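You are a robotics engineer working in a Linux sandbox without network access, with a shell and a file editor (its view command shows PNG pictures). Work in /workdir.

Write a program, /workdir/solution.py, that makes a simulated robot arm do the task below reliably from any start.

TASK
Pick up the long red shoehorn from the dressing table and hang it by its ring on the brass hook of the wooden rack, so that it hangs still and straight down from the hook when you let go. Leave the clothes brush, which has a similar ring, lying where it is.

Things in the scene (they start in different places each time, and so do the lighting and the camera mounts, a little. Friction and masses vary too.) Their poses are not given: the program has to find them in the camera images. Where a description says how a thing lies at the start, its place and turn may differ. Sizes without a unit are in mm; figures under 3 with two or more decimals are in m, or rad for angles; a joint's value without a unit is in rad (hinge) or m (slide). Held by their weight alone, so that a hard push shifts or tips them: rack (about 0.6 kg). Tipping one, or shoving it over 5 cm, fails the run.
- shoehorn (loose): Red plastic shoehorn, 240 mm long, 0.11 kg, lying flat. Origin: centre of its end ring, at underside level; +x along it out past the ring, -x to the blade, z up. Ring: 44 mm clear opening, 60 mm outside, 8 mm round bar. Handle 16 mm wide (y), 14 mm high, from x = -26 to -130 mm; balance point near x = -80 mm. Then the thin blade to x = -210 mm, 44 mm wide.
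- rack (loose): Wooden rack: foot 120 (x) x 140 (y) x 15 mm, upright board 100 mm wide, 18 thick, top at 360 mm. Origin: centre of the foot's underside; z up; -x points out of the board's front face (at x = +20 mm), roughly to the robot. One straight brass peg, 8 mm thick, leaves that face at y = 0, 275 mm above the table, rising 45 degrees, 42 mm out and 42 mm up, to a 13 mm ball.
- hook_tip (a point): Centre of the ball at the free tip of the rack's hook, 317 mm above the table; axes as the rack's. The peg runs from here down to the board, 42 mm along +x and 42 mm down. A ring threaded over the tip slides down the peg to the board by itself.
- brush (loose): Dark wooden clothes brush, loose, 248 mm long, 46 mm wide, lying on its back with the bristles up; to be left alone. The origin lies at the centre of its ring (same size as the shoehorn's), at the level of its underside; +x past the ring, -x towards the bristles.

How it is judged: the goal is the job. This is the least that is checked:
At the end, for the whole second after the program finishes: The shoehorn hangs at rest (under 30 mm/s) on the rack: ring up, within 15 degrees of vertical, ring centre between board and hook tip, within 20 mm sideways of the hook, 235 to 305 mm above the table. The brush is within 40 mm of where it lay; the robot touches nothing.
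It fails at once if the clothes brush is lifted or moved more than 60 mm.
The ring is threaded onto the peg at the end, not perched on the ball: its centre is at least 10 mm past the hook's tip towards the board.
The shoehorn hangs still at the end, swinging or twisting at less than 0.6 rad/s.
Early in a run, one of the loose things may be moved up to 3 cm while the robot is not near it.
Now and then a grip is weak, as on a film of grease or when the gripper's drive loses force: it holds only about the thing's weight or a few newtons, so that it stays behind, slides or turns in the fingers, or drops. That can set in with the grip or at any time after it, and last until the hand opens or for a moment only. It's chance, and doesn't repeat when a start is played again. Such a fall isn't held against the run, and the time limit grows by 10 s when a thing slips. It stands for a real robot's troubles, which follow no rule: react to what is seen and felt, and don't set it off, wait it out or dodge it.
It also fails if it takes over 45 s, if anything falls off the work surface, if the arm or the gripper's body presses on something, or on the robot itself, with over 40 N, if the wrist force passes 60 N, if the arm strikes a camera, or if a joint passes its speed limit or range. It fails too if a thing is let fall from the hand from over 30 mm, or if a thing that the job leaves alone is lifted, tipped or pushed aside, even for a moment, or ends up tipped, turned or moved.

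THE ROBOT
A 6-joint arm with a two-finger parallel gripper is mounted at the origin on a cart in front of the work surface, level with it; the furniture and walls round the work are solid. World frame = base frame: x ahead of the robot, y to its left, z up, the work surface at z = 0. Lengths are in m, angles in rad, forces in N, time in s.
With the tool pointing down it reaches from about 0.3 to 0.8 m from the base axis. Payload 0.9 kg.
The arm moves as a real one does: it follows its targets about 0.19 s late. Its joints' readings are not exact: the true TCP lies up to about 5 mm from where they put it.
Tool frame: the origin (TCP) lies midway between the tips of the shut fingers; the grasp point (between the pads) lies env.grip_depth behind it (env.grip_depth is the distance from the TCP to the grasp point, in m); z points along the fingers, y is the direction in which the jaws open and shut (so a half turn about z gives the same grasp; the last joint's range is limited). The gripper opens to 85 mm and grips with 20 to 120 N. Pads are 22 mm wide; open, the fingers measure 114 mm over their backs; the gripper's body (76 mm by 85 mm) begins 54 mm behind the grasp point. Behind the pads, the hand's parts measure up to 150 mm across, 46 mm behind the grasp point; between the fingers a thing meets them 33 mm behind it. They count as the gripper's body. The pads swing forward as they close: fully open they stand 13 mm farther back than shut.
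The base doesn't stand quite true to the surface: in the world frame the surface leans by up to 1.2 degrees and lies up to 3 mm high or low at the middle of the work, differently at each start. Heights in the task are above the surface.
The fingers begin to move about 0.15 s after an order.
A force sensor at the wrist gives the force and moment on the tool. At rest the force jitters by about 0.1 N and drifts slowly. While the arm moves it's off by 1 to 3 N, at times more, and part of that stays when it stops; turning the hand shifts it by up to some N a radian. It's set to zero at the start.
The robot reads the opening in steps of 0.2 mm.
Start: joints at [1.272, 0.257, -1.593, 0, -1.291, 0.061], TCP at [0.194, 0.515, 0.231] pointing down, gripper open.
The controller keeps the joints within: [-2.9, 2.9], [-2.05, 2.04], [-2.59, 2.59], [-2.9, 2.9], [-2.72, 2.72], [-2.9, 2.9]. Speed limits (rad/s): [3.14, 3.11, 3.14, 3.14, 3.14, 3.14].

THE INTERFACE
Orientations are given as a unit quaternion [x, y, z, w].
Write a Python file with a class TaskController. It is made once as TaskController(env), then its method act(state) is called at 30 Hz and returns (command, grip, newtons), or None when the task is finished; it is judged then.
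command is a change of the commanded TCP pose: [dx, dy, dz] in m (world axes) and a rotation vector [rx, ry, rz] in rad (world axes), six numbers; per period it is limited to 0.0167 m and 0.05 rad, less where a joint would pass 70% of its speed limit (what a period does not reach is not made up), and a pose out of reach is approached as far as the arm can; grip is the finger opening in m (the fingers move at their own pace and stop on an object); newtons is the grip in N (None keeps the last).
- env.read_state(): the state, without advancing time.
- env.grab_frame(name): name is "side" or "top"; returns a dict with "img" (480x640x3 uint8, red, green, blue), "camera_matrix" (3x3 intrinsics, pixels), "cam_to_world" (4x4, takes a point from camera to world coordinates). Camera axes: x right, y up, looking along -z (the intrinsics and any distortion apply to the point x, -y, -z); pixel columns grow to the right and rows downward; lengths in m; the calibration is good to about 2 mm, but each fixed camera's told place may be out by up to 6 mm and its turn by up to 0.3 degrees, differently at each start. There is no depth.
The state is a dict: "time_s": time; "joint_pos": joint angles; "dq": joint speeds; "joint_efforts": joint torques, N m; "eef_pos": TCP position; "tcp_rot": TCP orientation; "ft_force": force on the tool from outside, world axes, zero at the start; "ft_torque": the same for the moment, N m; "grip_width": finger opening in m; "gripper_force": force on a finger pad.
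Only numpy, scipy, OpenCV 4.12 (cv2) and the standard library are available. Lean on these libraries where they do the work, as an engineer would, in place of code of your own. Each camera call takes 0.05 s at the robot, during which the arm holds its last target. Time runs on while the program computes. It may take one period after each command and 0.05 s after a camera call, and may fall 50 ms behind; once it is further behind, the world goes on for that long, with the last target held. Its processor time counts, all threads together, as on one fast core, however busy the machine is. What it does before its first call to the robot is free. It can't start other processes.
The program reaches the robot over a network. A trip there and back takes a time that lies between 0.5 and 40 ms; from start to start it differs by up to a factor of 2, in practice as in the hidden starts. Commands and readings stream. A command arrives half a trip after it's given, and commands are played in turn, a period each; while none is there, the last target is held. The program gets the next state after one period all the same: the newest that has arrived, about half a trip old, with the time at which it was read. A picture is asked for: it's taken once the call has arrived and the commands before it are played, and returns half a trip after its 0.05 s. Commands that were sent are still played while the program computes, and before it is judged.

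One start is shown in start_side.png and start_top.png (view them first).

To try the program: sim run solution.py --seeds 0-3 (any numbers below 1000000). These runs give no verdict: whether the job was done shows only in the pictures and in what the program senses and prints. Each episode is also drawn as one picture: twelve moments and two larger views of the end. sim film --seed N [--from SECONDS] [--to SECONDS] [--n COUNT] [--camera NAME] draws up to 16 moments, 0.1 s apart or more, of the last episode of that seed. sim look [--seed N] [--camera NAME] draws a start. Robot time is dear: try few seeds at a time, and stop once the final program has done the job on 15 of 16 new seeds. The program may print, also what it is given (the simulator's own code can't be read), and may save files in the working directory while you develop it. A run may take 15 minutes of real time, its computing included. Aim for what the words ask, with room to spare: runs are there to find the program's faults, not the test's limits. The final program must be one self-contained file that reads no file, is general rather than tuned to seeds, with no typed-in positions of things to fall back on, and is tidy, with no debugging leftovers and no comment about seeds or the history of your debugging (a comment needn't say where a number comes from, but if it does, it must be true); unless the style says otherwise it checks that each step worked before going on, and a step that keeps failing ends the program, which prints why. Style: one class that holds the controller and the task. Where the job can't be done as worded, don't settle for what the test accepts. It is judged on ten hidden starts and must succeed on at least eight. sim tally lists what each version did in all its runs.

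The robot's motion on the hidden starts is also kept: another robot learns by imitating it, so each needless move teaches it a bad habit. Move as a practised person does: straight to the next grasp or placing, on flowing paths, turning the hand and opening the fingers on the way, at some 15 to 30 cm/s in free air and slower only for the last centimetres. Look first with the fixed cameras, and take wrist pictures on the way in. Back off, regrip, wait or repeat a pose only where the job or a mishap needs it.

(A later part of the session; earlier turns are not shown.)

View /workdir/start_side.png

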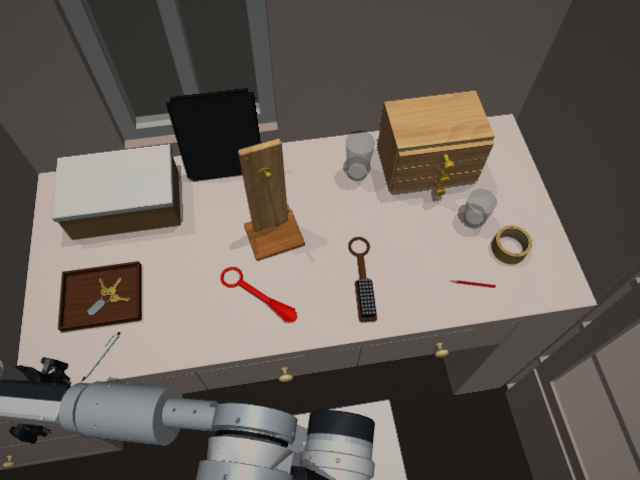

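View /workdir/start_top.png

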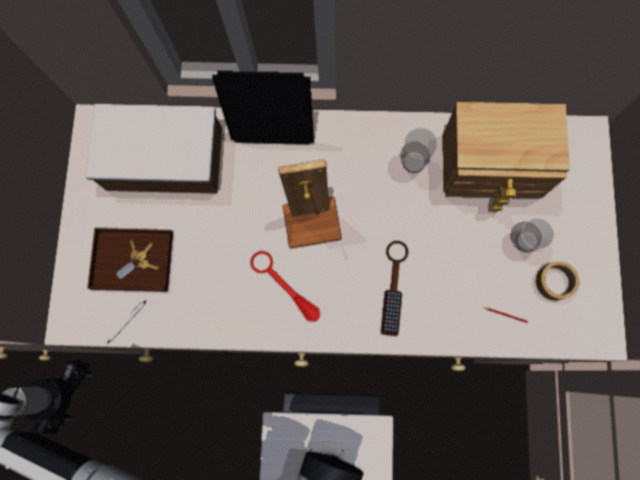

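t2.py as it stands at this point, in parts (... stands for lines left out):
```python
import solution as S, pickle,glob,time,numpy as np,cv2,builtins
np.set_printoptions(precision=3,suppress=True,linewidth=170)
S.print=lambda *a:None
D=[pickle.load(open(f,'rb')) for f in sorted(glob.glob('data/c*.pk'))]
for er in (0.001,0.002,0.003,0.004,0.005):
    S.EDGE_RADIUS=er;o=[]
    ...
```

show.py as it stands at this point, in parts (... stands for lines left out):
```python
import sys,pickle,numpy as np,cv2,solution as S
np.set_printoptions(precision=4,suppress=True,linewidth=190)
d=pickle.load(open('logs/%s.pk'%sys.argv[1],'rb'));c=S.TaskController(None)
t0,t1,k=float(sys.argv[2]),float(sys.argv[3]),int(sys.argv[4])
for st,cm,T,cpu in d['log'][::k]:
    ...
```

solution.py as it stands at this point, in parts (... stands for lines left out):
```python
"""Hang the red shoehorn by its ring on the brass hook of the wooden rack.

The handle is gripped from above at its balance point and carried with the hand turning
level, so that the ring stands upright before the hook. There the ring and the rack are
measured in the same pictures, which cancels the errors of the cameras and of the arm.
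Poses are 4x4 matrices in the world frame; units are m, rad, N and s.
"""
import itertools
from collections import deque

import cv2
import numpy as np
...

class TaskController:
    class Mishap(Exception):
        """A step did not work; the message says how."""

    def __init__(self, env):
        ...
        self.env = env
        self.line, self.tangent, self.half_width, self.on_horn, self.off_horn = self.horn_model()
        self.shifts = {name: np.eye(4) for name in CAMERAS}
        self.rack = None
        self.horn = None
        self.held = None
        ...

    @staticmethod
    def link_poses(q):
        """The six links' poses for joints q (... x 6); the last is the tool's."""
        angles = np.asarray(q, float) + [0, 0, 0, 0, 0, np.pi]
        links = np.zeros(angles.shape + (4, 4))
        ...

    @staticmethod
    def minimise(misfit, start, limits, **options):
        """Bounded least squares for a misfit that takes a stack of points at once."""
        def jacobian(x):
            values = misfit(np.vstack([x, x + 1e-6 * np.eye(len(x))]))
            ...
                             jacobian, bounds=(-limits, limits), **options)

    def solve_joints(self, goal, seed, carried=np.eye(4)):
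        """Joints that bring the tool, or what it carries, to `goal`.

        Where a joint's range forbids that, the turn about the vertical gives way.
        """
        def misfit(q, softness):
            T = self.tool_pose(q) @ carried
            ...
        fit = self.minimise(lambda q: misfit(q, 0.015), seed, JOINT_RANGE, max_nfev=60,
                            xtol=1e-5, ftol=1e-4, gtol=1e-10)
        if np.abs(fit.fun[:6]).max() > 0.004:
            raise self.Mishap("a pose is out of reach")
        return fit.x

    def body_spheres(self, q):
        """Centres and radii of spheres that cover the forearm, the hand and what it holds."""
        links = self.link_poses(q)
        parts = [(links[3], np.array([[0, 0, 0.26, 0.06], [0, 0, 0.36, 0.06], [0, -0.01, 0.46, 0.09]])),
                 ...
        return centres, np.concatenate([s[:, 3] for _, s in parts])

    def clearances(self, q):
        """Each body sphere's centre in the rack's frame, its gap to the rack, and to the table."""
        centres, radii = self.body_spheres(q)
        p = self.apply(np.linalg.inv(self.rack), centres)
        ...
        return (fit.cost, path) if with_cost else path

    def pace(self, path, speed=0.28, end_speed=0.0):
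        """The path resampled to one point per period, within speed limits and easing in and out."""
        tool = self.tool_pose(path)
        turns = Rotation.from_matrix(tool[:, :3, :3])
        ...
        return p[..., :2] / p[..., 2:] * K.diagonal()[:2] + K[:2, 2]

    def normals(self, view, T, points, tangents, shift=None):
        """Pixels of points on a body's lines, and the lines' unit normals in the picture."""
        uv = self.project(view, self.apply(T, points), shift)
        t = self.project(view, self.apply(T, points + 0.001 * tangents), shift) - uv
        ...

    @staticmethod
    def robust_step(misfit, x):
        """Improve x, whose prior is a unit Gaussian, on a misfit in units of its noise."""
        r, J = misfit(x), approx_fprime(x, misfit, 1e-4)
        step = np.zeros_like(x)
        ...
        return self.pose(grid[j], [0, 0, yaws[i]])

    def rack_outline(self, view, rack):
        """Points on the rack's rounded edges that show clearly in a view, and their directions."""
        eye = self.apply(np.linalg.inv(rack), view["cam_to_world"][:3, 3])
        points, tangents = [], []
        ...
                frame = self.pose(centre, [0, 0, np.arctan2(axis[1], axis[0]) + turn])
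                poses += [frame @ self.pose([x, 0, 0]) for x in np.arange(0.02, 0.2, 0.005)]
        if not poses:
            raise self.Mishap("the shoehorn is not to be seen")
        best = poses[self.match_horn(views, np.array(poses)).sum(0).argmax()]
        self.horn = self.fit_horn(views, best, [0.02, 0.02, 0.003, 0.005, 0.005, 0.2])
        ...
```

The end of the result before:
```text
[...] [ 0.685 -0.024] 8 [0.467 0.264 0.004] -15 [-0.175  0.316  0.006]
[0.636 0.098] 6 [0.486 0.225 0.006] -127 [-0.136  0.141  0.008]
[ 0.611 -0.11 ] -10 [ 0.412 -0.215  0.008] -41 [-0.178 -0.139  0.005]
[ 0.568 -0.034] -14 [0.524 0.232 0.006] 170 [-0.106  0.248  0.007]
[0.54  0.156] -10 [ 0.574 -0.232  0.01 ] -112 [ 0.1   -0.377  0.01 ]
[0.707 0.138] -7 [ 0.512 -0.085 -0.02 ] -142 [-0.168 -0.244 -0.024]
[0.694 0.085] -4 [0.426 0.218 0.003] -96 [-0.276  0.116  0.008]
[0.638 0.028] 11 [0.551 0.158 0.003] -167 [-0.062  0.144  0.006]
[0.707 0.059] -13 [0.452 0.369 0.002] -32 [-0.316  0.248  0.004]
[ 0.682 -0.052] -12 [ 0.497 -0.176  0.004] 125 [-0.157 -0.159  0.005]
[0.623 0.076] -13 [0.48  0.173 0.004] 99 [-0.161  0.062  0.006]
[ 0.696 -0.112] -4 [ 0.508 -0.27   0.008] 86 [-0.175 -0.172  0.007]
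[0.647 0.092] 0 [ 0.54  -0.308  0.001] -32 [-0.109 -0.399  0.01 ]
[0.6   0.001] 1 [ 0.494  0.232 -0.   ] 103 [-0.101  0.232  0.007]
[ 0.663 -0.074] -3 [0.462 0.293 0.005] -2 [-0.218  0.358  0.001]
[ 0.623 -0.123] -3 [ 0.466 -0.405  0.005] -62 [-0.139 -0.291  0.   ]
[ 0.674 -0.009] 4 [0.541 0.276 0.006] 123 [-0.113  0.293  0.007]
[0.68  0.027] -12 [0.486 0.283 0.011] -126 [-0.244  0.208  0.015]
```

```bash
cd /workdir; cat > t3.py <<'E'
import pickle,glob,numpy as np,cv2,solution as S
np.set_printoptions(precision=4,suppress=True,linewidth=170)
d=pickle.load(open(glob.glob('data/c13*')[0],'rb'));c=S.TaskController(None);views=[dict(d[n],name=n) for n in S.CAMERAS]
c.find_rack(views);c.find_horn(views);o=[]
for v in views:
    print(c.shifts[v['name']][:3,3],c.rotvec(c.shifts[v['name']][:3,:3]))
    im=cv2.resize(v['img'][...,::-1],None,fx=3,fy=3)
    for p in c.project(v,c.apply(c.horn,c.line)): cv2.circle(im,tuple(np.round((p+.5)*3-.5).astype(int)),1,(255,255,0),-1)
    o.append(im[300:1100,500:1450])
cv2.imwrite('z.png',np.hstack(o))
E
python3 t3.py
```

View /workdir/z.png

```text
rack [0.7072 0.1379 0.0015] [-0.0006  0.013  -0.1171] [np.float64(0.6792452830188679), np.float64(0.9433962264150944)]
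horn [ 0.4482 -0.1333 -0.0199] [-0.0028 -0.0012 -2.4855] [0.8912 0.8689]
[ 0.0003 -0.0031 -0.0049] [ 0.0002  0.0011 -0.0026]
[-0.0003  0.001   0.0042] [-0.0017 -0.0017  0.0019]
```

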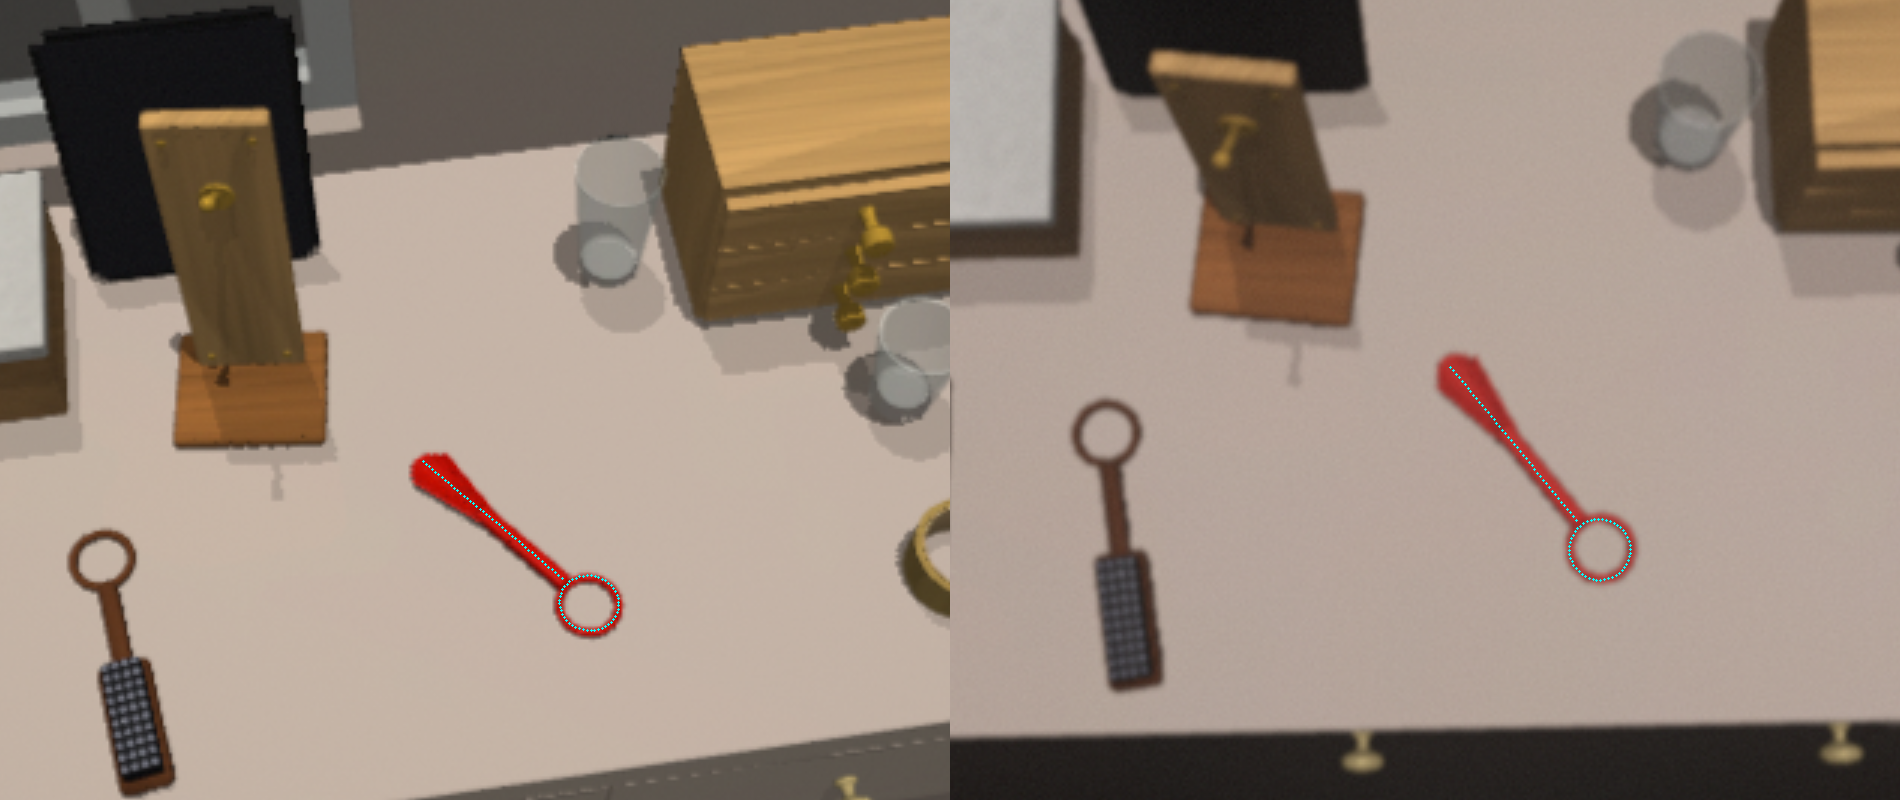

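```bash
cd /workdir; cat > solution.py <<'E'
"""Hang the red shoehorn by its ring on the brass hook of the wooden rack.

The handle is gripped from above at its balance point and carried with the hand turning
level, so that the ring stands upright before the hook. There the ring and the rack are
measured in the same pictures, which cancels most of the errors of the cameras and the arm.
The ring is then led down the peg, set on it by feel, and let go.

Poses are 4x4 matrices in the world frame; units are m, rad, N and s. The steps of the task
are generators that yield one tool pose per control period.
"""
import itertools
from collections import deque

import cv2
import numpy as np
from scipy.interpolate import BSpline, interp1d
from scipy.optimize import approx_fprime, least_squares
from scipy.spatial import cKDTree
from scipy.spatial.distance import cdist
from scipy.spatial.transform import Rotation

PERIOD = 1 / 30
CAMERAS = ("side", "top")
ATTEMPTS = 5

# Arm: each joint's offset from the one before, and its axis, fitted to the arm's readings.
JOINT_OFFSETS = np.array([[0, 0, 0], [0, 0, 0.27064], [0, 0, 0.40975], [0, 0.0126, 0],
                          [0, -0.0459, 0.46276], [0, 0, 0.30786]])
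JOINT_AXES = np.array([[0, 0, 1], [0, 1, 0], [0, -1, 0], [0, 0, 1], [0, -1, 0], [0, 0, 1]])
JOINT_RANGE = np.array([2.8, 2.0, 2.57, 2.8, 2.6, 2.87])
ARM_DELAY, ARM_LAG = 0.14, 0.10     # the readings follow a command with this delay and lag
# Spheres (x, y, z, radius) that roughly cover the forearm and the hand, in their own frames.
FOREARM_SPHERES = np.array([[0, 0, z, 0.055] for z in (0.12, 0.2, 0.28, 0.36)] + [[0, -0.01, 0.46, 0.09]])
HAND_SPHERES = np.array([[0, 0.03, -0.015, 0.016], [0, -0.03, -0.015, 0.016],
                         [0, 0.04, -0.065, 0.035], [0, -0.04, -0.065, 0.035],
                         [0, 0, -0.11, 0.05], [0, 0, -0.17, 0.05], [0, 0, -0.23, 0.055]])

# Rack, in its own frame; boxes are given by two opposite corners.
RACK_FOOT = np.array([[-0.060, -0.070, 0.0], [0.060, 0.070, 0.015]])
RACK_BOARD = np.array([[0.020, -0.050, 0.015], [0.038, 0.050, 0.360]])
RACK_HOOK = np.array([[-0.029, -0.007, 0.270], [0.020, 0.007, 0.324]])
EDGE_RADIUS = 0.004
PEG_ROOT = np.array([0.020, 0.0, 0.275])

# Shoehorn, in a frame at the middle of its ring: x out past the ring, z up when it lies flat.
RING_RADIUS = 0.026
BAR_RADIUS = 0.004
RING_POINTS = 48
BALANCE_POINT = np.array([-0.080, 0.0, 0.0])
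HORN_ENDS = np.array([[0.030, 0.0, 0.0], [-0.210, 0.0, 0.0]])
HORN_SPHERES = np.array([[0, 0, 0, 0.012], [0.026, 0, 0, 0.005], [0, 0.026, 0, 0.005],
                         [0, -0.026, 0, 0.005], [-0.04, 0, 0, 0.01], [-0.12, 0, 0, 0.01],
                         [-0.16, 0, 0, 0.018], [-0.195, 0, 0, 0.022]])
HANDLE_WIDTHS = (0.010, 0.020)      # finger openings at which the handle is what is held

# Places of the upright ring: (out from the board, below the line of the peg).
UPRIGHT = np.array([0, -np.pi / 2, 0])
SEAT_DROP = RING_RADIUS - 2 * BAR_RADIUS * np.sqrt(2)
BEFORE_HOOK = (0.066, 0.018)
ALONG_PEG = [(0.058, 0.013), (0.046, 0.004), (0.034, 0.0), (0.023, 0.0), (0.014, 0.002)]
ABOVE_SEAT = [(0.010, 0.004), (0.007, SEAT_DROP - 0.006)]
RETREAT = [(0.03, 0.035), (0.06, 0.065)]

GRASP_OPENING = 0.054
PAD_ADVANCE = 0.005         # of the fingertips, closing from GRASP_OPENING onto the handle
TIP_CLEARANCE = 0.002
GRIP_FORCE = 60
MAX_GRIP_TURN = 0.2         # a turn in the fingers that the hand can still make up for
CLUTTER_HEIGHT = 0.16
RACK_MARGIN = 0.04


class TaskController:
    class Mishap(Exception):
        """A step did not work; the message says how."""

    def __init__(self, env):
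        cv2.setNumThreads(1)
        self.env = env
        self.line, self.tangents, self.half_widths = self.horn_model()
        self.shifts = {name: np.eye(4) for name in CAMERAS}     # errors of the camera mounts
        self.other_red = {name: 0 for name in CAMERAS}          # masks of red things but the shoehorn
        self.rack = None
        self.horn = None            # where the shoehorn was last seen
        self.held = None            # its pose in the tool frame, while it is gripped
        self.pick_pose = None       # the tool's pose when it was gripped
        self.way_in = []            # tool poses passed since the ring stood before the hook
        self.state = None
        self.target = None          # the tool pose commanded so far
        self.opening = 0.085
        self.forces = deque(maxlen=8)
        self.steps = self.task()

    def act(self, state):
        self.state = state
        self.forces.append(np.array(state["ft_force"]))
        if self.target is None:
            self.target = self.hand()
        goal = next(self.steps, None)
        if goal is None:
            return None
        move, turn = self.difference(goal, self.target)
        move *= 0.016 / max(np.linalg.norm(move), 0.016)
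        turn *= 0.049 / max(np.linalg.norm(turn), 0.049)
        self.target = self.moved(self.target, move, turn)
        return np.r_[move, turn], self.opening, GRIP_FORCE

    # ---------------------------------------------------------------- the task

    def task(self):
        for attempt in range(ATTEMPTS):
            try:
                if self.horn is None:
                    self.survey()
                elif attempt:
                    yield from self.recover()
                    if self.held is None and self.hangs():
                        return
                if self.held is None:
                    yield from self.approach()
                    yield from self.grasp()
                yield from self.carry()
                yield from self.thread()
                yield from self.seat()
                yield from self.release()
                yield from self.confirm()
                return
            except self.Mishap as mishap:
                print(f"{self.state['time_s']:.1f} s: {mishap}")
        print(f"Giving up after {ATTEMPTS} attempts, for the reasons above.")

    def survey(self):
        """Find the rack and the shoehorn while the arm is still out of the pictures."""
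        views = self.look()
        self.find_rack(views)
        if not self.find_lying_horn(views):
            raise self.Mishap("the shoehorn is not to be seen")
        for view in views:
            own = cdist(view["red"], self.project(view, self.apply(self.horn, self.line))).min(1) < 16
            mask = np.zeros(view["img"].shape[:2], np.uint8)
            mask[tuple(view["red"][~own, ::-1].T)] = 255
            self.other_red[view["name"]] = cv2.dilate(mask, np.ones((5, 5), np.uint8))

    def approach(self):
        """Bring the open fingers round the handle, with a last look at it on the way."""
        self.opening = GRASP_OPENING
        for _ in range(3):
            path = self.pace(self.plan(self.departure(), self.grasp_joints())[1], end_speed=0.06)
            last_look = self.last_clear_view(path)
            for k, goal in enumerate(self.follow(path)):
                if k == last_look and self.horn_has_moved():
                    break
                if k > len(path) - 6 and self.forces[-1][2] - self.forces[0][2] > 6:
                    return
                yield goal
            else:
                return
        raise self.Mishap("the shoehorn keeps moving")

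    def grasp(self):
        """Feel for the table with the fingertips, and close just above it."""
        if not (yield from self.lower(speed=0.018, reach=0.035, force=2.5)):
            raise self.Mishap("the fingers found no table under the shoehorn")
        self.pick_pose = self.target.copy()
        self.pick_pose[2, 3] = self.state["eef_pos"][2] + PAD_ADVANCE + TIP_CLEARANCE
        yield from self.hold(0.1, self.pick_pose)
        self.opening = 0.0
        yield from self.hold(0.1)
        self.track_rack(self.look())
        deadline = self.state["time_s"] + 1.5
        while self.state["gripper_force"] < GRIP_FORCE / 2 and self.state["time_s"] < deadline:
            yield self.target
        if not self.gripping():
            raise self.Mishap(f"the fingers closed to {1000 * self.state['grip_width']:.0f} mm, not on the handle")
        self.held = self.pose([-BALANCE_POINT[0], 0, TIP_CLEARANCE - BAR_RADIUS], [np.pi, 0, 0])

    def carry(self):
        """Bring the ring upright before the hook, watching the grip on the way."""
        # Near the base the elbow cannot fold enough, and the hand has to come in from one side.
        left, right = (self.hang_joints(BEFORE_HOOK, [0.5 * s, 0.3, -2.4, s, 1.2, 0]) for s in (1, -1))
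        ends = [left] if np.allclose(left, right, atol=0.05) else [left, right]
        head = self.departure()
        path = self.pace(min((self.plan(head, [end]) for end in ends), key=lambda p: p[0])[1])
        if self.clearances(path)[1].min() < -0.005:
            raise self.Mishap("there is no free way to the hook")
        tool = self.tool_pose(path)[:, :3, 3]
        last_look = np.argmax(np.linalg.norm(tool - tool[-1], axis=1) < 0.15)
        for k, goal in enumerate(self.follow(path, settle=0.2)):
            self.check_grip()
            if k == last_look and k > 10 and not self.horn_looks_held():
                raise self.Mishap("the shoehorn seems to have shifted in the fingers")
            yield goal

    def thread(self):
        """Measure the ring against the hook, then lead it over the ball and down the peg."""
        for _ in range(4):
            views = self.look()
            self.track_rack(views)
            self.measure_grip(views)
            if self.grip_turn() > MAX_GRIP_TURN:
                raise self.Mishap("the shoehorn has turned in the fingers")
            out, drop, aside = self.ring_place()
            if np.linalg.norm([out - BEFORE_HOOK[0], drop - BEFORE_HOOK[1] + out - BEFORE_HOOK[0], aside]) < 0.022:
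                break
            yield from self.lead_ring([(max(out, BEFORE_HOOK[0]), drop), BEFORE_HOOK], 0.1, settle=0.25)
        else:
            raise self.Mishap("the ring does not stay before the hook")
        for goal in self.lead_ring(ALONG_PEG, 0.08, settle=0.2):
            self.check_grip()
            if np.linalg.norm(self.forces[-1] - self.forces[0]) > 5:
                raise self.Mishap("the ring struck something")
            self.way_in.append(goal)
            yield goal
        self.check_threaded()

    def seat(self):
        """Set the ring on the peg, close to the board, where it will hang."""
        yield from self.lead_ring(ABOVE_SEAT, 0.04)
        if (yield from self.lower(speed=0.01, reach=0.014, force=0.9)):
            yield self.moved(self.target, [0, 0, 0.002])
        else:
            self.check_threaded()
        self.check_grip()

    def release(self):
        """Open slowly at first, so that the shoehorn settles between the fingers, and draw back."""
        for opening in np.linspace(0.016, 0.026, 15):
            self.opening = opening
            yield self.target
        self.opening = GRASP_OPENING
        yield from self.hold(0.2)
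        yield from self.lead_ring(RETREAT, 0.15)
        self.held, self.way_in = None, []

    def confirm(self):
        """See that the shoehorn hangs, and that it hangs still."""
        before = None
        for _ in range(25):
            if not self.find_hanging_horn(self.look()):
                raise self.Mishap("the shoehorn does not hang on the peg")
            now = self.apply(self.horn, BALANCE_POINT)
            sideways = self.rack[:3, 1]
            if before is not None and abs((now - before) @ sideways) < 0.0012:
                return
            before = now
            yield from self.hold(0.1)
        print("The shoehorn hangs on the peg, but it keeps swinging.")

    # ---------------------------------------------------------------- mishaps

    def gripping(self):
        return HANDLE_WIDTHS[0] < self.state["grip_width"] < HANDLE_WIDTHS[1]

    def check_grip(self):
        if not self.gripping():
            raise self.Mishap("the shoehorn slipped out of the fingers")

    def check_threaded(self):
        self.measure_grip(self.look())
        if not self.threaded():
            raise self.Mishap("the ring missed the peg")
        if self.grip_turn() > MAX_GRIP_TURN:
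            raise self.Mishap("the shoehorn has turned in the fingers")

    def recover(self):
        """Get back to a good grip, or to an open hand and a known place of the shoehorn."""
        yield from self.hold(0.3)
        if not self.gripping() or self.held is None:
            self.held, self.opening = None, GRASP_OPENING
        while self.way_in:
            yield self.way_in.pop()
        if self.held is not None:
            yield from self.hold(0.2)
            self.measure_grip(self.look())
            if self.grip_turn() <= MAX_GRIP_TURN:
                return
            yield from self.lay_down()
        views = self.look()
        if not (self.find_lying_horn(views) or self.find_hanging_horn(views)):
            yield from self.clear_view()
            views = self.look()
            if not (self.find_lying_horn(views) or self.find_hanging_horn(views)):
                raise self.Mishap("the shoehorn neither lies flat in view nor hangs on the peg")
        self.track_rack(views)

    def lay_down(self):
        """Lay a shoehorn that has turned in the fingers back where it lay, low end first."""
        ends = self.apply(self.pick_pose @ self.held, HORN_ENDS) - self.pick_pose[:3, 3]
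        low = ends[ends[:, 2].argmin()]
        along = np.r_[low[:2], 0] / np.linalg.norm(low[:2])
        length, slope = np.linalg.norm(low), np.arctan2(-low[2], low @ along)
        arc = [length * ((1 - np.cos(a)) * along + [0, 0, np.sin(a)]) for a in np.linspace(slope, 0, 4)]
        joints, seed = [], self.grasp_joints()[0]
        for offset in [arc[0] + [0, 0, 0.06], arc[0] + [0, 0, 0.015], *arc[:-1], [0, 0, 0.003]]:
            joints.append(self.solve_joints(self.moved(self.pick_pose, offset), seed))
        for goal in self.follow(self.pace(self.plan(self.departure(), joints[:2])[1])):
            self.check_grip()
            yield goal
        for goal in self.follow(self.pace(self.spline(len(joints) - 1, 60) @ joints[1:], 0.08), settle=0.2):
            if self.forces[-1][2] > 20:
                break
            yield goal
        self.horn = self.pick_pose @ self.pose([-BALANCE_POINT[0], 0, 0], [np.pi, 0, 0])
        self.held, self.opening = None, GRASP_OPENING
        yield from self.hold(0.5)

    def clear_view(self):
        """Swing the arm, hand down, to one side of where the shoehorn left the fingers."""
        q = self.state["joint_pos"]
        here = np.arctan2(self.state["eef_pos"][1], self.state["eef_pos"][0])
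        bearing = here + (0.8 if here < 0.3 else -0.8)
        goal = self.pose([0.38 * np.cos(bearing), 0.38 * np.sin(bearing), 0.24], [0, 0, bearing - q[5]])
        end = self.solve_joints(goal @ self.pose(rotvec=[np.pi, 0, 0]), [bearing, 0, -2, 0, -1.1, q[5]])
        yield from self.follow(self.pace(self.plan(self.departure(), [end])[1]))

    # ---------------------------------------------------------------- places of the hand and the ring

    def departure(self):
        """A path's first control points: from near the table it starts straight up."""
        q = np.array(self.state["joint_pos"])
        start = self.solve_joints(self.target, q)
        rise = 0.08 - self.target[2, 3]
        return [start, self.solve_joints(self.moved(self.target, [0, 0, rise]), q)] if rise > 0.02 else [start]

    def grasp_joints(self):
        """Joints for the hand pointing down at the balance point: above it, and round it."""
        point = self.apply(self.horn, BALANCE_POINT)
        point[2] = max(point[2] - BAR_RADIUS, -0.006)
        heading = np.arctan2(self.horn[1, 0], self.horn[0, 0])
        base = np.arctan2(point[1], point[0]) + np.arcsin(-JOINT_OFFSETS[:, 1].sum() / np.hypot(*point[:2]))
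        seed = [base, 0.4, -1.7, 0, -1.0, (base - heading + np.pi) % (2 * np.pi) - np.pi]
        down = self.pose(point, [0, 0, heading]) @ self.pose(rotvec=[np.pi, 0, 0])
        return [self.solve_joints(self.moved(down, [0, 0, height]), seed) for height in (0.08, 0.007)]

    def hang_joints(self, place, seed):
        out, drop = place
        return self.solve_joints(self.rack @ self.pose(PEG_ROOT + [-out, 0, out - drop], UPRIGHT), seed, self.held)

    def ring_place(self):
        """How far the ring was last seen out from the board, below the peg's line, and aside."""
        x, y, z = self.apply(np.linalg.inv(self.rack), self.horn[:3, 3]) - PEG_ROOT
        return -x, -x - z, y

    def threaded(self):
        out, drop, aside = self.ring_place()
        return -0.005 < out < 0.028 and abs(drop) < 0.024 and abs(aside) < 0.015

    def hangs(self):
        return self.threaded() and self.horn[:3, 0] @ self.rack[:3, 2] > np.cos(0.2)

    def grip_turn(self):
        return abs(np.arctan2(self.held[2, 0], self.held[0, 0]))

    # ---------------------------------------------------------------- moving

    def hold(self, seconds, goal=None):
        for _ in range(round(seconds / PERIOD)):
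            yield self.target if goal is None else goal

    def lower(self, speed, reach, force):
        """Move straight down until something pushes back; returns whether it did."""
        rest = np.median([f[2] for f in self.forces])
        for _ in range(round(reach / speed / PERIOD)):
            if (self.forces[-1][2] + self.forces[-2][2]) / 2 - rest > force:
                return True
            yield self.moved(self.target, [0, 0, -speed * PERIOD])
        return False

    def lead_ring(self, places, speed, settle=0.0):
        """Move so that the upright ring passes smoothly by the places given."""
        self.target = self.hand()
        joints = [np.array(self.state["joint_pos"])]
        for place in places:
            joints.append(self.hang_joints(place, joints[-1]))
        yield from self.tool_pose(self.pace(self.spline(len(joints), 60) @ joints, speed))
        yield from self.hold(settle)

    def follow(self, path, settle=0.0):
        """Play a paced joint path, making up what the arm drops of it where the wrist straightens."""
        path = np.vstack([path] + [path[-1]] * round(settle / PERIOD))
        times = [self.state["time_s"] - 1]
        for k, goal in enumerate(self.tool_pose(path)):
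            times.append(max(self.state["time_s"], times[-1] + 1e-3))
            due = interp1d(times, path[np.r_[0, :k + 1]], axis=0)(times[-1] - ARM_DELAY)
            reached = self.state["joint_pos"] + ARM_LAG * np.asarray(self.state["dq"])
            if np.abs(due - reached).max() > 1.0:
                raise self.Mishap("the arm left its path")
            if k > 10:
                move, turn = self.difference(self.tool_pose(reached), self.tool_pose(due))
                self.target = self.moved(self.target, 0.07 * move, 0.07 * turn)
            yield goal

    def plan(self, head, tail):
        """Cost and samples of a short, smooth joint path that keeps off the rack and the clutter.

        `head` and `tail` are its first and last control points; those between are optimised.
        """
        head, tail, free = np.array(head), np.array(tail), 4
        basis = self.spline(len(head) + free + len(tail), 36)
        ends = self.clearances(np.array([head[0], tail[-1]]))

        def controls(x):
            first, last = (np.broadcast_to(c, (len(x),) + c.shape) for c in (head, tail))
            return np.concatenate([first, x.reshape(len(x), free, 6), last], axis=1)

        def misfit(x):
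            points = controls(x)
            p, gap, height = self.clearances(basis @ points)
            # The margins taper off towards the ends of the path, which may lie inside them.
            need_gap, need_height = RACK_MARGIN, CLUTTER_HEIGHT
            for end_p, end_gap, end_height in zip(*ends):
                away = np.hypot(p[..., 0] - end_p[:, 0], p[..., 1] - end_p[:, 1])
                need_gap = np.minimum(need_gap, end_gap + 0.25 * away)
                need_height = np.minimum(need_height, end_height + (0.6 if end_height.min() > 0.05 else 1.8) * away)
            terms = [np.diff(points, axis=1) * [0.5, 0.5, 0.5, 0.25, 0.25, 0.2],
                     0.25 * np.diff(points, 2, axis=1),
                     2 * np.diff(self.tool_pose(points)[..., :3, 3], axis=1),
                     20 * np.linalg.norm(np.maximum(need_gap - gap, 0), axis=-1),
                     5 * np.linalg.norm(np.maximum(need_height - height, 0), axis=-1)]
            return np.hstack([term.reshape(len(x), -1) for term in terms])

        # The first guess bows up and back towards the base, away from the rack.
        share = np.linspace(0, 1, free + 2)[1:-1, None]
        bow = min(1, np.abs(tail[0] - head[-1]).max()) * np.array([0, -0.35, -0.15, 0, 0, 0])
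        start = head[-1] + share * (tail[0] - head[-1]) + np.sin(np.pi * share) * bow
        fit = self.minimise(misfit, start.ravel(), np.tile(JOINT_RANGE, free), max_nfev=20, ftol=5e-3)
        return fit.cost, self.spline(basis.shape[1], 150) @ controls(fit.x[None])[0]

    def pace(self, path, speed=0.28, end_speed=0.0):
        """The path resampled to one point per period, within speed limits and easing in and out."""
        tool = self.tool_pose(path)
        turns = Rotation.from_matrix(tool[:, :3, :3])
        needs = [np.linalg.norm(np.diff(tool[:, :3, 3], axis=0), axis=1) / speed,
                 (turns[1:] * turns[:-1].inv()).magnitude() / min(1.35, 8 * speed),
                 np.abs(np.diff(path, axis=0)).max(1) / min(1.7, 12 * speed)]
        at_full_pace = np.r_[0, np.cumsum(np.linalg.norm(needs, 6, axis=0) + 1e-4)]
        ramp = min(0.55, 0.75 * np.sqrt(at_full_pace[-1]))
        times = np.arange(0, at_full_pace[-1] + ramp + PERIOD, PERIOD / 4)
        rise, fall = (np.sin(np.pi / 2 * np.clip(t / ramp, 0, 1)) ** 2 for t in (times, times[::-1]))
        progress = np.cumsum(rise * (end_speed + (1 - end_speed) * fall))
        progress = progress[::-4][::-1] / progress[-1] * at_full_pace[-1]
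        return np.column_stack([np.interp(progress, at_full_pace, joint) for joint in path.T])

    @staticmethod
    def spline(count, samples):
        """The matrix that takes `count` control points to samples along their B-spline."""
        degree = min(3, count - 1)
        knots = np.r_[[0] * degree, np.linspace(0, 1, count - degree + 1), [1] * degree]
        return BSpline(knots, np.eye(count), degree)(np.linspace(0, 1, samples))

    # ---------------------------------------------------------------- the arm's geometry

    def hand(self):
        return self.pose(self.state["eef_pos"], Rotation.from_quat(self.state["tcp_rot"]).as_rotvec())

    @staticmethod
    def link_poses(q):
        """The six links' poses for joints q (... x 6); the last is the tool's."""
        angles = np.asarray(q, float) + [0, 0, 0, 0, 0, np.pi]
        links = np.zeros(angles.shape + (4, 4))
        turns = Rotation.from_rotvec((angles[..., None] * JOINT_AXES).reshape(-1, 3))
        links[..., :3, :3] = turns.as_matrix().reshape(angles.shape + (3, 3))
        links[..., :3, 3] = JOINT_OFFSETS
        links[..., 3, 3] = 1
        return list(itertools.accumulate(np.moveaxis(links, -3, 0), np.matmul))

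    def tool_pose(self, q):
        return self.link_poses(q)[-1]

    def solve_joints(self, goal, seed, carried=np.eye(4)):
        """Joints that bring the tool, or what it carries, to `goal`.

        Where a joint's range forbids that, the turn about the vertical gives way.
        """
        def misfit(q):
            T = self.tool_pose(q) @ carried
            turn = T[:, :3, :3] @ goal[:3, :3].T
            yaw = np.arctan2(turn[:, 1, 0] - turn[:, 0, 1], turn[:, 0, 0] + turn[:, 1, 1])
            return np.c_[T[:, :3, 3] - goal[:3, 3], 0.3 * (turn[:, :, 2] - [0, 0, 1]), 0.015 * yaw]

        fit = self.minimise(misfit, seed, JOINT_RANGE, max_nfev=60, xtol=1e-5, ftol=1e-4, gtol=1e-10)
        if np.abs(fit.fun[:6]).max() > 0.004:
            raise self.Mishap("a pose is out of reach")
        return fit.x

    def body_spheres(self, q):
        """Centres and radii of spheres that cover the forearm, the hand and what it holds."""
        links = self.link_poses(q)
        parts = [(links[3], FOREARM_SPHERES), (links[5], HAND_SPHERES)]
        if self.held is not None:
            parts.append((links[5] @ self.held, HORN_SPHERES))
        centres = np.concatenate([self.apply(T, spheres[:, :3]) for T, spheres in parts], axis=-2)
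        return centres, np.concatenate([spheres[:, 3] for _, spheres in parts])

    def clearances(self, q):
        """Each body sphere's centre in the rack's frame, its gap to the rack, and to the table."""
        centres, radii = self.body_spheres(q)
        p = self.apply(np.linalg.inv(self.rack), centres.reshape(-1, 3)).T.copy()
        gap = np.inf
        for low, high in (RACK_BOARD, RACK_HOOK):
            d = np.maximum(low[:, None] - p, p - high[:, None])
            gap = np.minimum(gap, np.linalg.norm(np.maximum(d, 0), axis=0) + np.minimum(d.max(0), 0))
        p = p.T.reshape(centres.shape)
        return p, gap.reshape(centres.shape[:-1]) - radii, p[..., 2] - radii

    # ---------------------------------------------------------------- the cameras

    def look(self, names=CAMERAS):
        """Take pictures; each view also lists its pure red pixels, which wood has none of."""
        views = [dict(self.env.grab_frame(name), name=name) for name in names]
        self.state = self.env.read_state()
        for view in views:
            excess = cv2.transform(view["img"], np.array([[0.675, -1, 0], [0.675, -2.5, 1.5]]))
            view["mask"] = cv2.inRange(excess, (7, 7), (255, 255)) & ~np.uint8(self.other_red[view["name"]])
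            red = cv2.findNonZero(view["mask"])
            view["red"] = np.zeros((0, 2), int) if red is None else red[:, 0]
        return views

    def camera_pose(self, view, shift=None):
        return view["cam_to_world"] @ (self.shifts[view["name"]] if shift is None else shift)

    def project(self, view, points, shift=None):
        T, K = self.camera_pose(view, shift), view["camera_matrix"]
        p = (points - T[:3, 3]) @ (T[:3, :3] * [1, -1, -1])
        return p[..., :2] / p[..., 2:] * K.diagonal()[:2] + K[:2, 2]

    def project_lines(self, view, T, points, tangents, shift=None):
        """Pixels of points on a body's lines, and the lines' unit normals in the picture."""
        uv = self.project(view, self.apply(T, points), shift)
        t = self.project(view, self.apply(T, points + 0.001 * tangents), shift) - uv
        return uv, t[:, ::-1] * [1, -1] / np.linalg.norm(t, axis=1, keepdims=True)

    @staticmethod
    def sample(image, uv):
        """The image's values at an n x m array of pixels."""
        return cv2.remap(image, uv.astype(np.float32), None, cv2.INTER_LINEAR,
                         borderMode=cv2.BORDER_REPLICATE).astype(np.float32)

    def last_clear_view(self, path):
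        """The last step of an approach at which the top camera still sees enough of the shoehorn."""
        centres, radii = self.body_spheres(path)
        rays = self.apply(self.horn, self.line[::4]) - self.top_eye
        rays /= np.linalg.norm(rays, axis=1, keepdims=True)
        offsets = centres - self.top_eye
        miss = (offsets ** 2).sum(-1)[..., None] - (offsets @ rays.T) ** 2
        ring, shaft = np.split((miss > radii[:, None] ** 2).all(1), [RING_POINTS // 4], axis=1)
        tool = self.tool_pose(path)[:, :3, 3]
        to_go = np.linalg.norm(tool - tool[-1], axis=1)
        steps = np.flatnonzero((ring.mean(1) > 0.45) & (shaft.mean(1) > 0.25) & (to_go > 0.06))
        return steps[-1] if len(steps) and steps[-1] > 10 else None

    # ---------------------------------------------------------------- seeing the rack

    def find_rack(self, views):
        """Find the rack, and by its edges the errors of the camera mounts."""
        grid = np.mgrid[0.3:0.95:0.008, -0.5:0.5:0.008, 0:1].reshape(3, -1).T
        spine = np.array([[-0.03, 0, 0.015], [0.02, 0, 0.1], [0.02, 0, 0.2], [0.025, 0, 0.34]])
        least = np.min([self.woodiness(view, grid[:, None] + spine).min(1) for view in views], axis=0)
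        guess = self.search_rack(views, grid[np.argsort(-least)[:400]], np.radians(np.arange(-45, 46, 5)))
        sigma = [[0.1, 0.1, 0.003, 0.01, 0.01, 0.5]] + [[0.003] * 3 + [0.0025] * 3] * len(views)
        self.shifts = {name: np.eye(4) for name in CAMERAS}
        rack, shifts, shares = self.fit_rack(views, guess, sigma)
        if min(shares) < 0.6:
            raise self.Mishap("the rack is not to be seen")
        self.rack, self.shifts = rack, shifts
        self.top_eye = self.camera_pose(views[CAMERAS.index("top")])[:3, 3]

    def track_rack(self, views):
        """Follow the rack if it has been moved; the arm may hide much of it."""
        sigma = [[0.02, 0.02, 0, 0, 0, 0.2]]
        standing = max(self.fit_rack(views, self.rack, np.zeros((1, 6)))[2])
        if standing > 0.7:
            return
        grid = self.rack[:3, 3] + np.mgrid[-0.04:0.041:0.008, -0.04:0.041:0.008, 0:1].reshape(3, -1).T
        yaws = np.radians(np.arange(-20, 21, 5))
        rack, _, shares = self.fit_rack(views, self.search_rack(views, grid, yaws, self.rack), sigma)
        if max(shares) > max(0.45, standing + 0.15):
            self.rack = rack

    def woodiness(self, view, points):
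        if "soft" not in view:
            view["soft"] = cv2.GaussianBlur(view["img"], (0, 0), 1.2)
        red, _, blue = np.moveaxis(self.sample(view["soft"], self.project(view, points)), -1, 0)
        return (red - blue) / (red + blue + 15)

    def search_rack(self, views, places, yaws, like=np.eye(4)):
        """The place, and turn from `like`, at which the rack's outline best parts wood from the rest."""
        pairs = []
        for s in (-1, 1):
            pairs += [([0.022, s * 0.040, z], [0.029, s * 0.064, z]) for z in np.linspace(0.16, 0.34, 5)]
            pairs += [([x, s * 0.059, 0.015], [x, s * 0.083, 0.008]) for x in (-0.045, -0.02, 0.005)]
        for y in np.linspace(-0.05, 0.05, 5):
            pairs += [([-0.048, y, 0.015], [-0.074, y, 0]), ([0.028, 0.7 * y, 0.36], [0.05, 0.7 * y, 0.36])]
        turns = [like[:3, :3] @ self.pose(rotvec=[0, 0, yaw])[:3, :3] for yaw in yaws]
        scores = np.zeros((len(turns), len(places)))
        for (score, turn), view in itertools.product(zip(scores, turns), views):
            wood = self.woodiness(view, places[:, None] + np.reshape(pairs, (-1, 3)) @ turn.T)
            score += np.clip((wood[:, ::2] - wood[:, 1::2]) / 0.2, -1, 1).mean(1)
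        i, j = np.unravel_index(scores.argmax(), scores.shape)
        return self.pose(places[j], Rotation.from_matrix(turns[i]).as_rotvec())

    def rack_outline(self, view, rack):
        """Points on the rack's rounded edges that show clearly in a view, and their directions."""
        eye = self.apply(np.linalg.inv(rack), self.camera_pose(view)[:3, 3])
        points, tangents = [], []
        for box, axis, i, j in itertools.product((RACK_BOARD, RACK_FOOT), range(3), (-1, 1), (-1, 1)):
            along, a, b = np.roll(np.eye(3), -axis, axis=0) * [[1], [i], [j]]
            half = (box[1] - box[0]) / 2
            middle = box.mean(0) + (a + b) * (half - EDGE_RADIUS)
            faces_seen = sum((eye - middle) @ face > 0 for face in (a, b))
            if faces_seen == 1:
                out = np.cross(along, eye - middle)
                out *= np.sign(out @ (a + b))
            elif faces_seen == 2 and box is RACK_BOARD and axis != 2:
                out = a + b
            else:
                continue
            steps = np.arange(0.007 - half[axis], half[axis] - 0.006, 0.014 if axis == 2 else 0.007)
            edge = middle + EDGE_RADIUS * out / np.linalg.norm(out) + steps[:, None] * along
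            edge = edge[edge[:, 2] > 0.09] if box is RACK_BOARD else edge[edge[:, 0] < 0.015]
            points += list(edge)
            tangents += [along] * len(edge)
        return np.array(points), np.array(tangents)

    def fit_rack(self, views, guess, sigma):
        """Fit the rack's outline to the edges in the pictures.

        `sigma` is how far the rack's pose may give and, in further rows, each camera's.
        Returns the pose, the cameras' errors, and for each view the share of the outline found.
        """
        sigma = np.array(sigma)
        names = [view["name"] for view in views]

        def unpack(x):
            rack, *shifts = [self.pose(d[:3], d[3:]) for d in x.reshape(sigma.shape) * sigma]
            return guess @ rack, {**self.shifts, **dict(zip(names, shifts))}

        def misfits(x):
            rack, shifts = unpack(x)
            return [((self.project(view, self.apply(rack, p), shifts[view["name"]]) - uv) * n).sum(1) / 0.6
                    for view, (p, n, uv) in zip(views, matches)]

        def slope(image, uv, normal):
            return np.linalg.norm(self.sample(image, uv + normal / 2) - self.sample(image, uv - normal / 2), axis=2)

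        outlines = [self.rack_outline(view, guess) for view in views]
        images = [cv2.GaussianBlur(view["img"], (0, 0), 0.7) for view in views]
        slides = np.mgrid[-7:8, -7:8].reshape(2, -1).T
        steps = np.arange(-2.25, 2.3, 0.25)
        x = np.zeros(sigma.size)
        for first in (True, False, False) if sigma.any() else (False,):
            rack, shifts = unpack(x)
            matches = []
            for view, image, (points, tangents) in zip(views, images, outlines):
                uv, normal = self.project_lines(view, rack, points, tangents, shifts[view["name"]])
                if first:
                    # Board and foot are each slid into place as a whole, lest near edges be mixed up.
                    strength = np.sqrt(slope(image, uv + slides[:, None], normal))
                    for part in (points[:, 2] > 0.05, points[:, 2] <= 0.05):
                        uv[part] += slides[strength[:, part].sum(1).argmax()]
                profile = slope(image, uv + steps[:, None, None] * normal, normal)
                k = profile.argmax(0)
                ok = (profile.max(0) > 8) & (k > 0) & (k < len(steps) - 1)
                matches.append((points[ok], normal[ok], (uv + steps[k, None] * normal)[ok]))
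            x = self.robust_step(lambda x: np.concatenate(misfits(x)), x)
        return *unpack(x), [np.sum(np.abs(r) < 1.5) / len(p) for r, (p, _) in zip(misfits(x), outlines)]

    # ---------------------------------------------------------------- seeing the shoehorn

    def find_lying_horn(self, views):
        """Look for the shoehorn on the table, along the largest red patch and where it last lay."""
        poses = [] if self.horn is None or abs(self.horn[2, 2]) < 0.9 else list(self.nearby(self.horn))
        for view in views:
            thick = cv2.morphologyEx(view["mask"], cv2.MORPH_OPEN, np.ones((4, 4), np.uint8))
            count, labels, stats, _ = cv2.connectedComponentsWithStats(thick)
            if count < 2:
                continue
            rows, cols = np.nonzero(labels == 1 + stats[1:, cv2.CC_STAT_AREA].argmax())
            T = self.camera_pose(view)
            rays = np.c_[cols, rows, np.ones(len(rows))] @ np.linalg.inv(view["camera_matrix"]).T
            rays = rays * [1, -1, -1] @ T[:3, :3].T
            points = T[:3, 3] + rays * (self.rack[2, 3] + BAR_RADIUS - T[2, 3]) / rays[:, 2:]
            centre = points.mean(0)
            axis = np.linalg.svd(points - centre, full_matrices=False)[2][0]
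            for turn in np.add.outer([0, np.pi], [-0.1, 0, 0.1]).ravel():
                frame = self.pose(centre, [0, 0, np.arctan2(axis[1], axis[0]) + turn])
                poses += [frame @ self.pose([x, 0, 0]) for x in np.arange(0.02, 0.2, 0.006)]
        horn = self.locate_horn(views, poses, [0.02, 0.02, 0.004, 0.02, 0.02, 0.2]) if poses else None
        if horn is None or horn[2, 3] > 0.06:
            return False
        self.horn = horn
        return True

    def find_hanging_horn(self, views):
        poses = [self.rack @ self.pose(PEG_ROOT + [-out, 0, out - SEAT_DROP], UPRIGHT) @ self.pose(rotvec=[0, 0, swing])
                 for out in (0.005, 0.02, 0.035) for swing in (-0.15, 0, 0.15)]
        horn = self.locate_horn(views, poses, [0.005, 0.005, 0.005, 0.1, 0.05, 0.1])
        if horn is None:
            return False
        self.horn = horn
        return self.hangs()

    def horn_has_moved(self):
        """Check the lying shoehorn's place in one picture, and take the new one if it has moved."""
        horn = self.locate_horn(self.look(["top"]), self.nearby(self.horn), [0.01, 0.01, 0, 0, 0, 0.1])
        if horn is None or np.abs(self.apply(horn, HORN_ENDS) - self.apply(self.horn, HORN_ENDS)).max() < 0.007:
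            return False
        self.horn = horn
        return True

    def nearby(self, horn):
        """A stack of poses a few centimetres round that of the lying shoehorn."""
        centre = self.pose(BALANCE_POINT)
        turns = np.array([self.pose(rotvec=[0, 0, yaw]) for yaw in np.linspace(-0.3, 0.3, 5)])
        slides = np.array([self.pose([x, y, 0]) for x, y in itertools.product(np.linspace(-0.036, 0.036, 7), repeat=2)])
        return (horn @ centre @ slides[:, None] @ turns @ np.linalg.inv(centre)).reshape(-1, 4, 4)

    def in_fingers(self, turns):
        """A stack of poses to which the shoehorn could have slid, and turned about the pads."""
        turns = np.array([self.pose(rotvec=[0, turn, 0]) for turn in turns])
        slides = np.array([self.pose([x - self.held[0, 3], 0, 0]) for x in np.arange(0.03, 0.14, 0.006)])
        return (self.hand() @ turns[:, None] @ self.held @ slides).reshape(-1, 4, 4)

    def horn_looks_held(self):
        """A quick look in passing: is the shoehorn still as straight in the fingers as it was?"""
        views = self.look(["top"])
        horn = self.locate_horn(views, self.in_fingers([0]), [0.01, 0.01, 0.01, 0.02, 0.02, 0.02], ring_needed=0)
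        return horn is not None or len(views[0]["red"]) < 100

    def measure_grip(self, views):
        """Measure how the shoehorn sits in the fingers of the resting hand."""
        for turns, give in (([0], 0.05), (np.arange(-0.9, 0.91, 0.1), 0.1)):
            horn = self.locate_horn(views, self.in_fingers(turns), [0.01, 0.01, 0.01, 0.01, give, 0.01])
            if horn is not None:
                self.horn, self.held = horn, np.linalg.inv(self.hand()) @ horn
                return
        raise self.Mishap("the ring is not to be seen in the fingers")

    @staticmethod
    def horn_model():
        """Points along the ring and the shaft, with their tangents and half widths."""
        angle = np.linspace(0, 2 * np.pi, RING_POINTS, endpoint=False)
        circle = np.c_[np.cos(angle), np.sin(angle), 0 * angle]
        x = np.arange(-0.032, -0.202, -0.004)
        shaft = np.c_[x, 0 * x, np.interp(x, [-0.15, -0.12], [0, 0.003])]
        return (np.vstack([RING_RADIUS * circle, shaft]),
                np.vstack([np.cross([0, 0, 1], circle), np.tile([1, 0, 0], (len(x), 1))]),
                np.r_[np.full(RING_POINTS, BAR_RADIUS), np.interp(x, [-0.195, -0.125], [0.021, 0.008])])

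    def spread(self, view, horn):
        """The shoehorn's half widths in pixels."""
        depth = np.linalg.norm(horn[:3, 3] - self.camera_pose(view)[:3, 3])
        return self.half_widths * view["camera_matrix"][0, 0] / depth

    def explained(self, views, poses, slack):
        """For each pose in a stack, the share of the red pixels that the shoehorn there covers.

        Only what is seen counts, so parts that the arm hides do no harm.
        """
        stride = 1 + sum(len(view["red"]) for view in views) // 100
        covered = []
        for view in views:
            uv = self.project(view, self.apply(poses, self.line[::2]))
            beyond = np.full((len(poses), len(view["red"][::stride])), np.inf)
            for points, spread in zip(uv.swapaxes(0, 1), self.spread(view, poses[0])[::2]):
                beyond = np.minimum(beyond, cdist(points, view["red"][::stride]) - spread)
            covered.append(np.clip(1 - (beyond - 1) / slack, 0, 1))
        return np.hstack(covered).mean(1)

    def locate_horn(self, views, poses, sigma, ring_needed=0.35):
        """Pick the best of some poses and refine it; None unless the result fits the pictures."""
        if sum(len(view["red"]) for view in views) < 60:
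            return None
        poses = np.asarray(poses)
        horn = self.fit_horn(views, poses[self.explained(views, poses, 8).argmax()], sigma)
        ring = self.apply(horn, self.line[None, :RING_POINTS])
        ring_seen = max(self.sample(view["mask"], self.project(view, ring)).mean() / 255 for view in views)
        return horn if self.explained(views, horn[None], 2)[0] > 0.88 and ring_seen >= ring_needed else None

    def fit_horn(self, views, guess, sigma):
        """Fit the shoehorn's centre line to the red pixels; `sigma` is how far the pose may give."""
        def unpack(x):
            return guess @ self.pose(*np.reshape(x * sigma, (2, 3)))

        def misfit(x):
            line = self.apply(unpack(x), self.line)
            return np.concatenate([((self.project(view, line)[k] - uv) * n).sum(1)
                                   for view, (k, n, uv) in zip(views, matches)])

        x = np.zeros(6)
        for slack in (7, 5, 4, 3, 2, 1.5, 1.5):
            matches = []
            for view in views:
                uv, normal = self.project_lines(view, unpack(x), self.line, self.tangents)
                spread = self.spread(view, guess)
                distance, k = cKDTree(uv).query(view["red"])
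                near = distance < spread[k] + slack
                matches.append((k[near], (normal / spread[:, None])[k[near]], view["red"][near]))
            x = self.robust_step(misfit, x)
        return unpack(x)

    # ---------------------------------------------------------------- poses and fitting

    @staticmethod
    def pose(pos=(0, 0, 0), rotvec=(0, 0, 0)):
        T = np.eye(4)
        T[:3, :3] = cv2.Rodrigues(np.array(rotvec, float))[0]
        T[:3, 3] = pos
        return T

    def moved(self, T, move, turn=(0, 0, 0)):
        """A pose shifted, and turned about its own origin, along the world's axes."""
        result = self.pose(T[:3, 3] + move, turn)
        result[:3, :3] = result[:3, :3] @ T[:3, :3]
        return result

    @staticmethod
    def difference(to, start):
        return to[:3, 3] - start[:3, 3], Rotation.from_matrix(to[:3, :3] @ start[:3, :3].T).as_rotvec()

    @staticmethod
    def apply(T, points):
        """Points moved by a pose, or by each of a stack of poses."""
        turned = points @ np.swapaxes(T[..., :3, :3], -1, -2)
        return turned + (T[..., None, :3, 3] if T.ndim > 2 else T[:3, 3])

    @staticmethod
    def minimise(misfit, start, limits, **options):
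        """Bounded least squares for a misfit that takes a stack of points at once."""
        def jacobian(x):
            values = misfit(np.vstack([x, x + 1e-6 * np.eye(len(x))]))
            return (values[1:] - values[0]).T / 1e-6

        return least_squares(lambda x: misfit(x[None])[0], np.clip(start, 1e-3 - limits, limits - 1e-3),
                             jacobian, bounds=(-limits, limits), **options)

    @staticmethod
    def robust_step(misfit, x):
        """Improve x, whose prior is a unit Gaussian, on a misfit in units of its noise."""
        r = misfit(x)
        if len(r) < len(x):
            return x
        J = approx_fprime(x, misfit, 1e-4)
        step = np.zeros_like(x)
        for _ in range(4):
            weighted = J.T / (1 + ((r + J @ step) / 1.5) ** 2)
            step = -np.linalg.solve(weighted @ J + np.eye(len(x)), weighted @ r + x)
        return x + step
E
sed -i 's/^        self.rack = None$/        self.top_eye = None         # where the top camera is\n        self.rack = None/' solution.py
cat > off.py <<'E'
import solution as S, pickle,glob,time,numpy as np,cv2
from scipy.spatial.transform import Rotation as R
np.set_printoptions(precision=3,suppress=True,linewidth=200)
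class Env:
    def __init__(s,d): s.d=d
    def grab_frame(s,n): return {k:s.d[n][k] for k in('img','camera_matrix','cam_to_world')}
    def read_state(s): return s.d['st']
def rv(T): return np.degrees(R.from_matrix(T[:3,:3]).as_rotvec())
def envof(v): return dict({w['name']:w for w in v[1]},st=v[0])
E
cat > t2.py <<'E'
from off import *
for f in sorted(glob.glob('data/c*.pk')):
    d=pickle.load(open(f,'rb'));c=S.TaskController(Env(d));c.state=d['st'];c.target=c.hand()
    t0=time.time();c.survey();t1=time.time()
    v=c.look();sh=c.fit_rack(v,c.rack,np.zeros((1,6)))[2];t2=time.time()
    p=c.pace(c.plan(c.departure(),c.grasp_joints())[1]);k=c.last_clear_view(p);t3=time.time()
    m=c.horn_has_moved();t4=time.time()
    tp=c.tool_pose(p)[:,:3,3]
    print(f[5:8],c.rack[:3,3],rv(c.rack).round(1),np.round(sh,2),c.horn[:3,3],c.explained(v,c.horn[None],2),len(p),k,k and np.linalg.norm(tp[k]-tp[-1]).round(2),m,c.clearances(p)[1].min().round(3),np.diff([t0,t1,t2,t3,t4]))
for n in ('1413695','1018601'):
    d=pickle.load(open('logs/%s.pk'%n,'rb'));e=Env(envof(d['views'][0]));c=S.TaskController(e);c.survey()
    c.held=c.pose([.08,0,-.002],[np.pi,0,0])
    for v in d['views'][1:3]:
        e.d=envof(v);vs=c.look();t0=time.time();c.track_rack(vs);t1=time.time();c.measure_grip(vs);t2=time.time()
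        print(c.held[:3,3],np.degrees(c.grip_turn()),np.array(c.ring_place()),c.explained(vs,c.horn[None],2),c.fit_rack(vs,c.rack,np.zeros((1,6)))[2],t1-t0,t2-t1)
    e.d=envof(d['views'][-1]);vs=c.look();print(c.find_hanging_horn(vs),np.array(c.ring_place())*1e3,c.explained(vs,c.horn[None],2),c.find_lying_horn(vs))
E
export OMP_NUM_THREADS=1 OPENBLAS_NUM_THREADS=1; python3 t2.py
```

```text
c00 [ 0.559  0.054 -0.002] [ 0.1  1.1 12.6] [0.96 1.  ] [ 0.537 -0.324  0.002] [1.] 130 89 0.27 False 0.041 [0.197 0.021 0.052 0.03 ]
c01 [ 0.716  0.023 -0.002] [  0.5   0.3 -14.1] [0.98 0.93] [ 0.579 -0.029  0.005] [1.] 108 74 0.21 False 0.045 [0.179 0.019 0.03  0.035]
Traceback (most recent call last):
  File "/workdir/t2.py", line 4, in <module>
    t0=time.time();c.survey();t1=time.time()
                   ~~~~~~~~^^
  File "/workdir/solution.py", line 138, in survey
    raise self.Mishap("the shoehorn is not to be seen")
solution.TaskController.Mishap: the shoehorn is not to be seen
```

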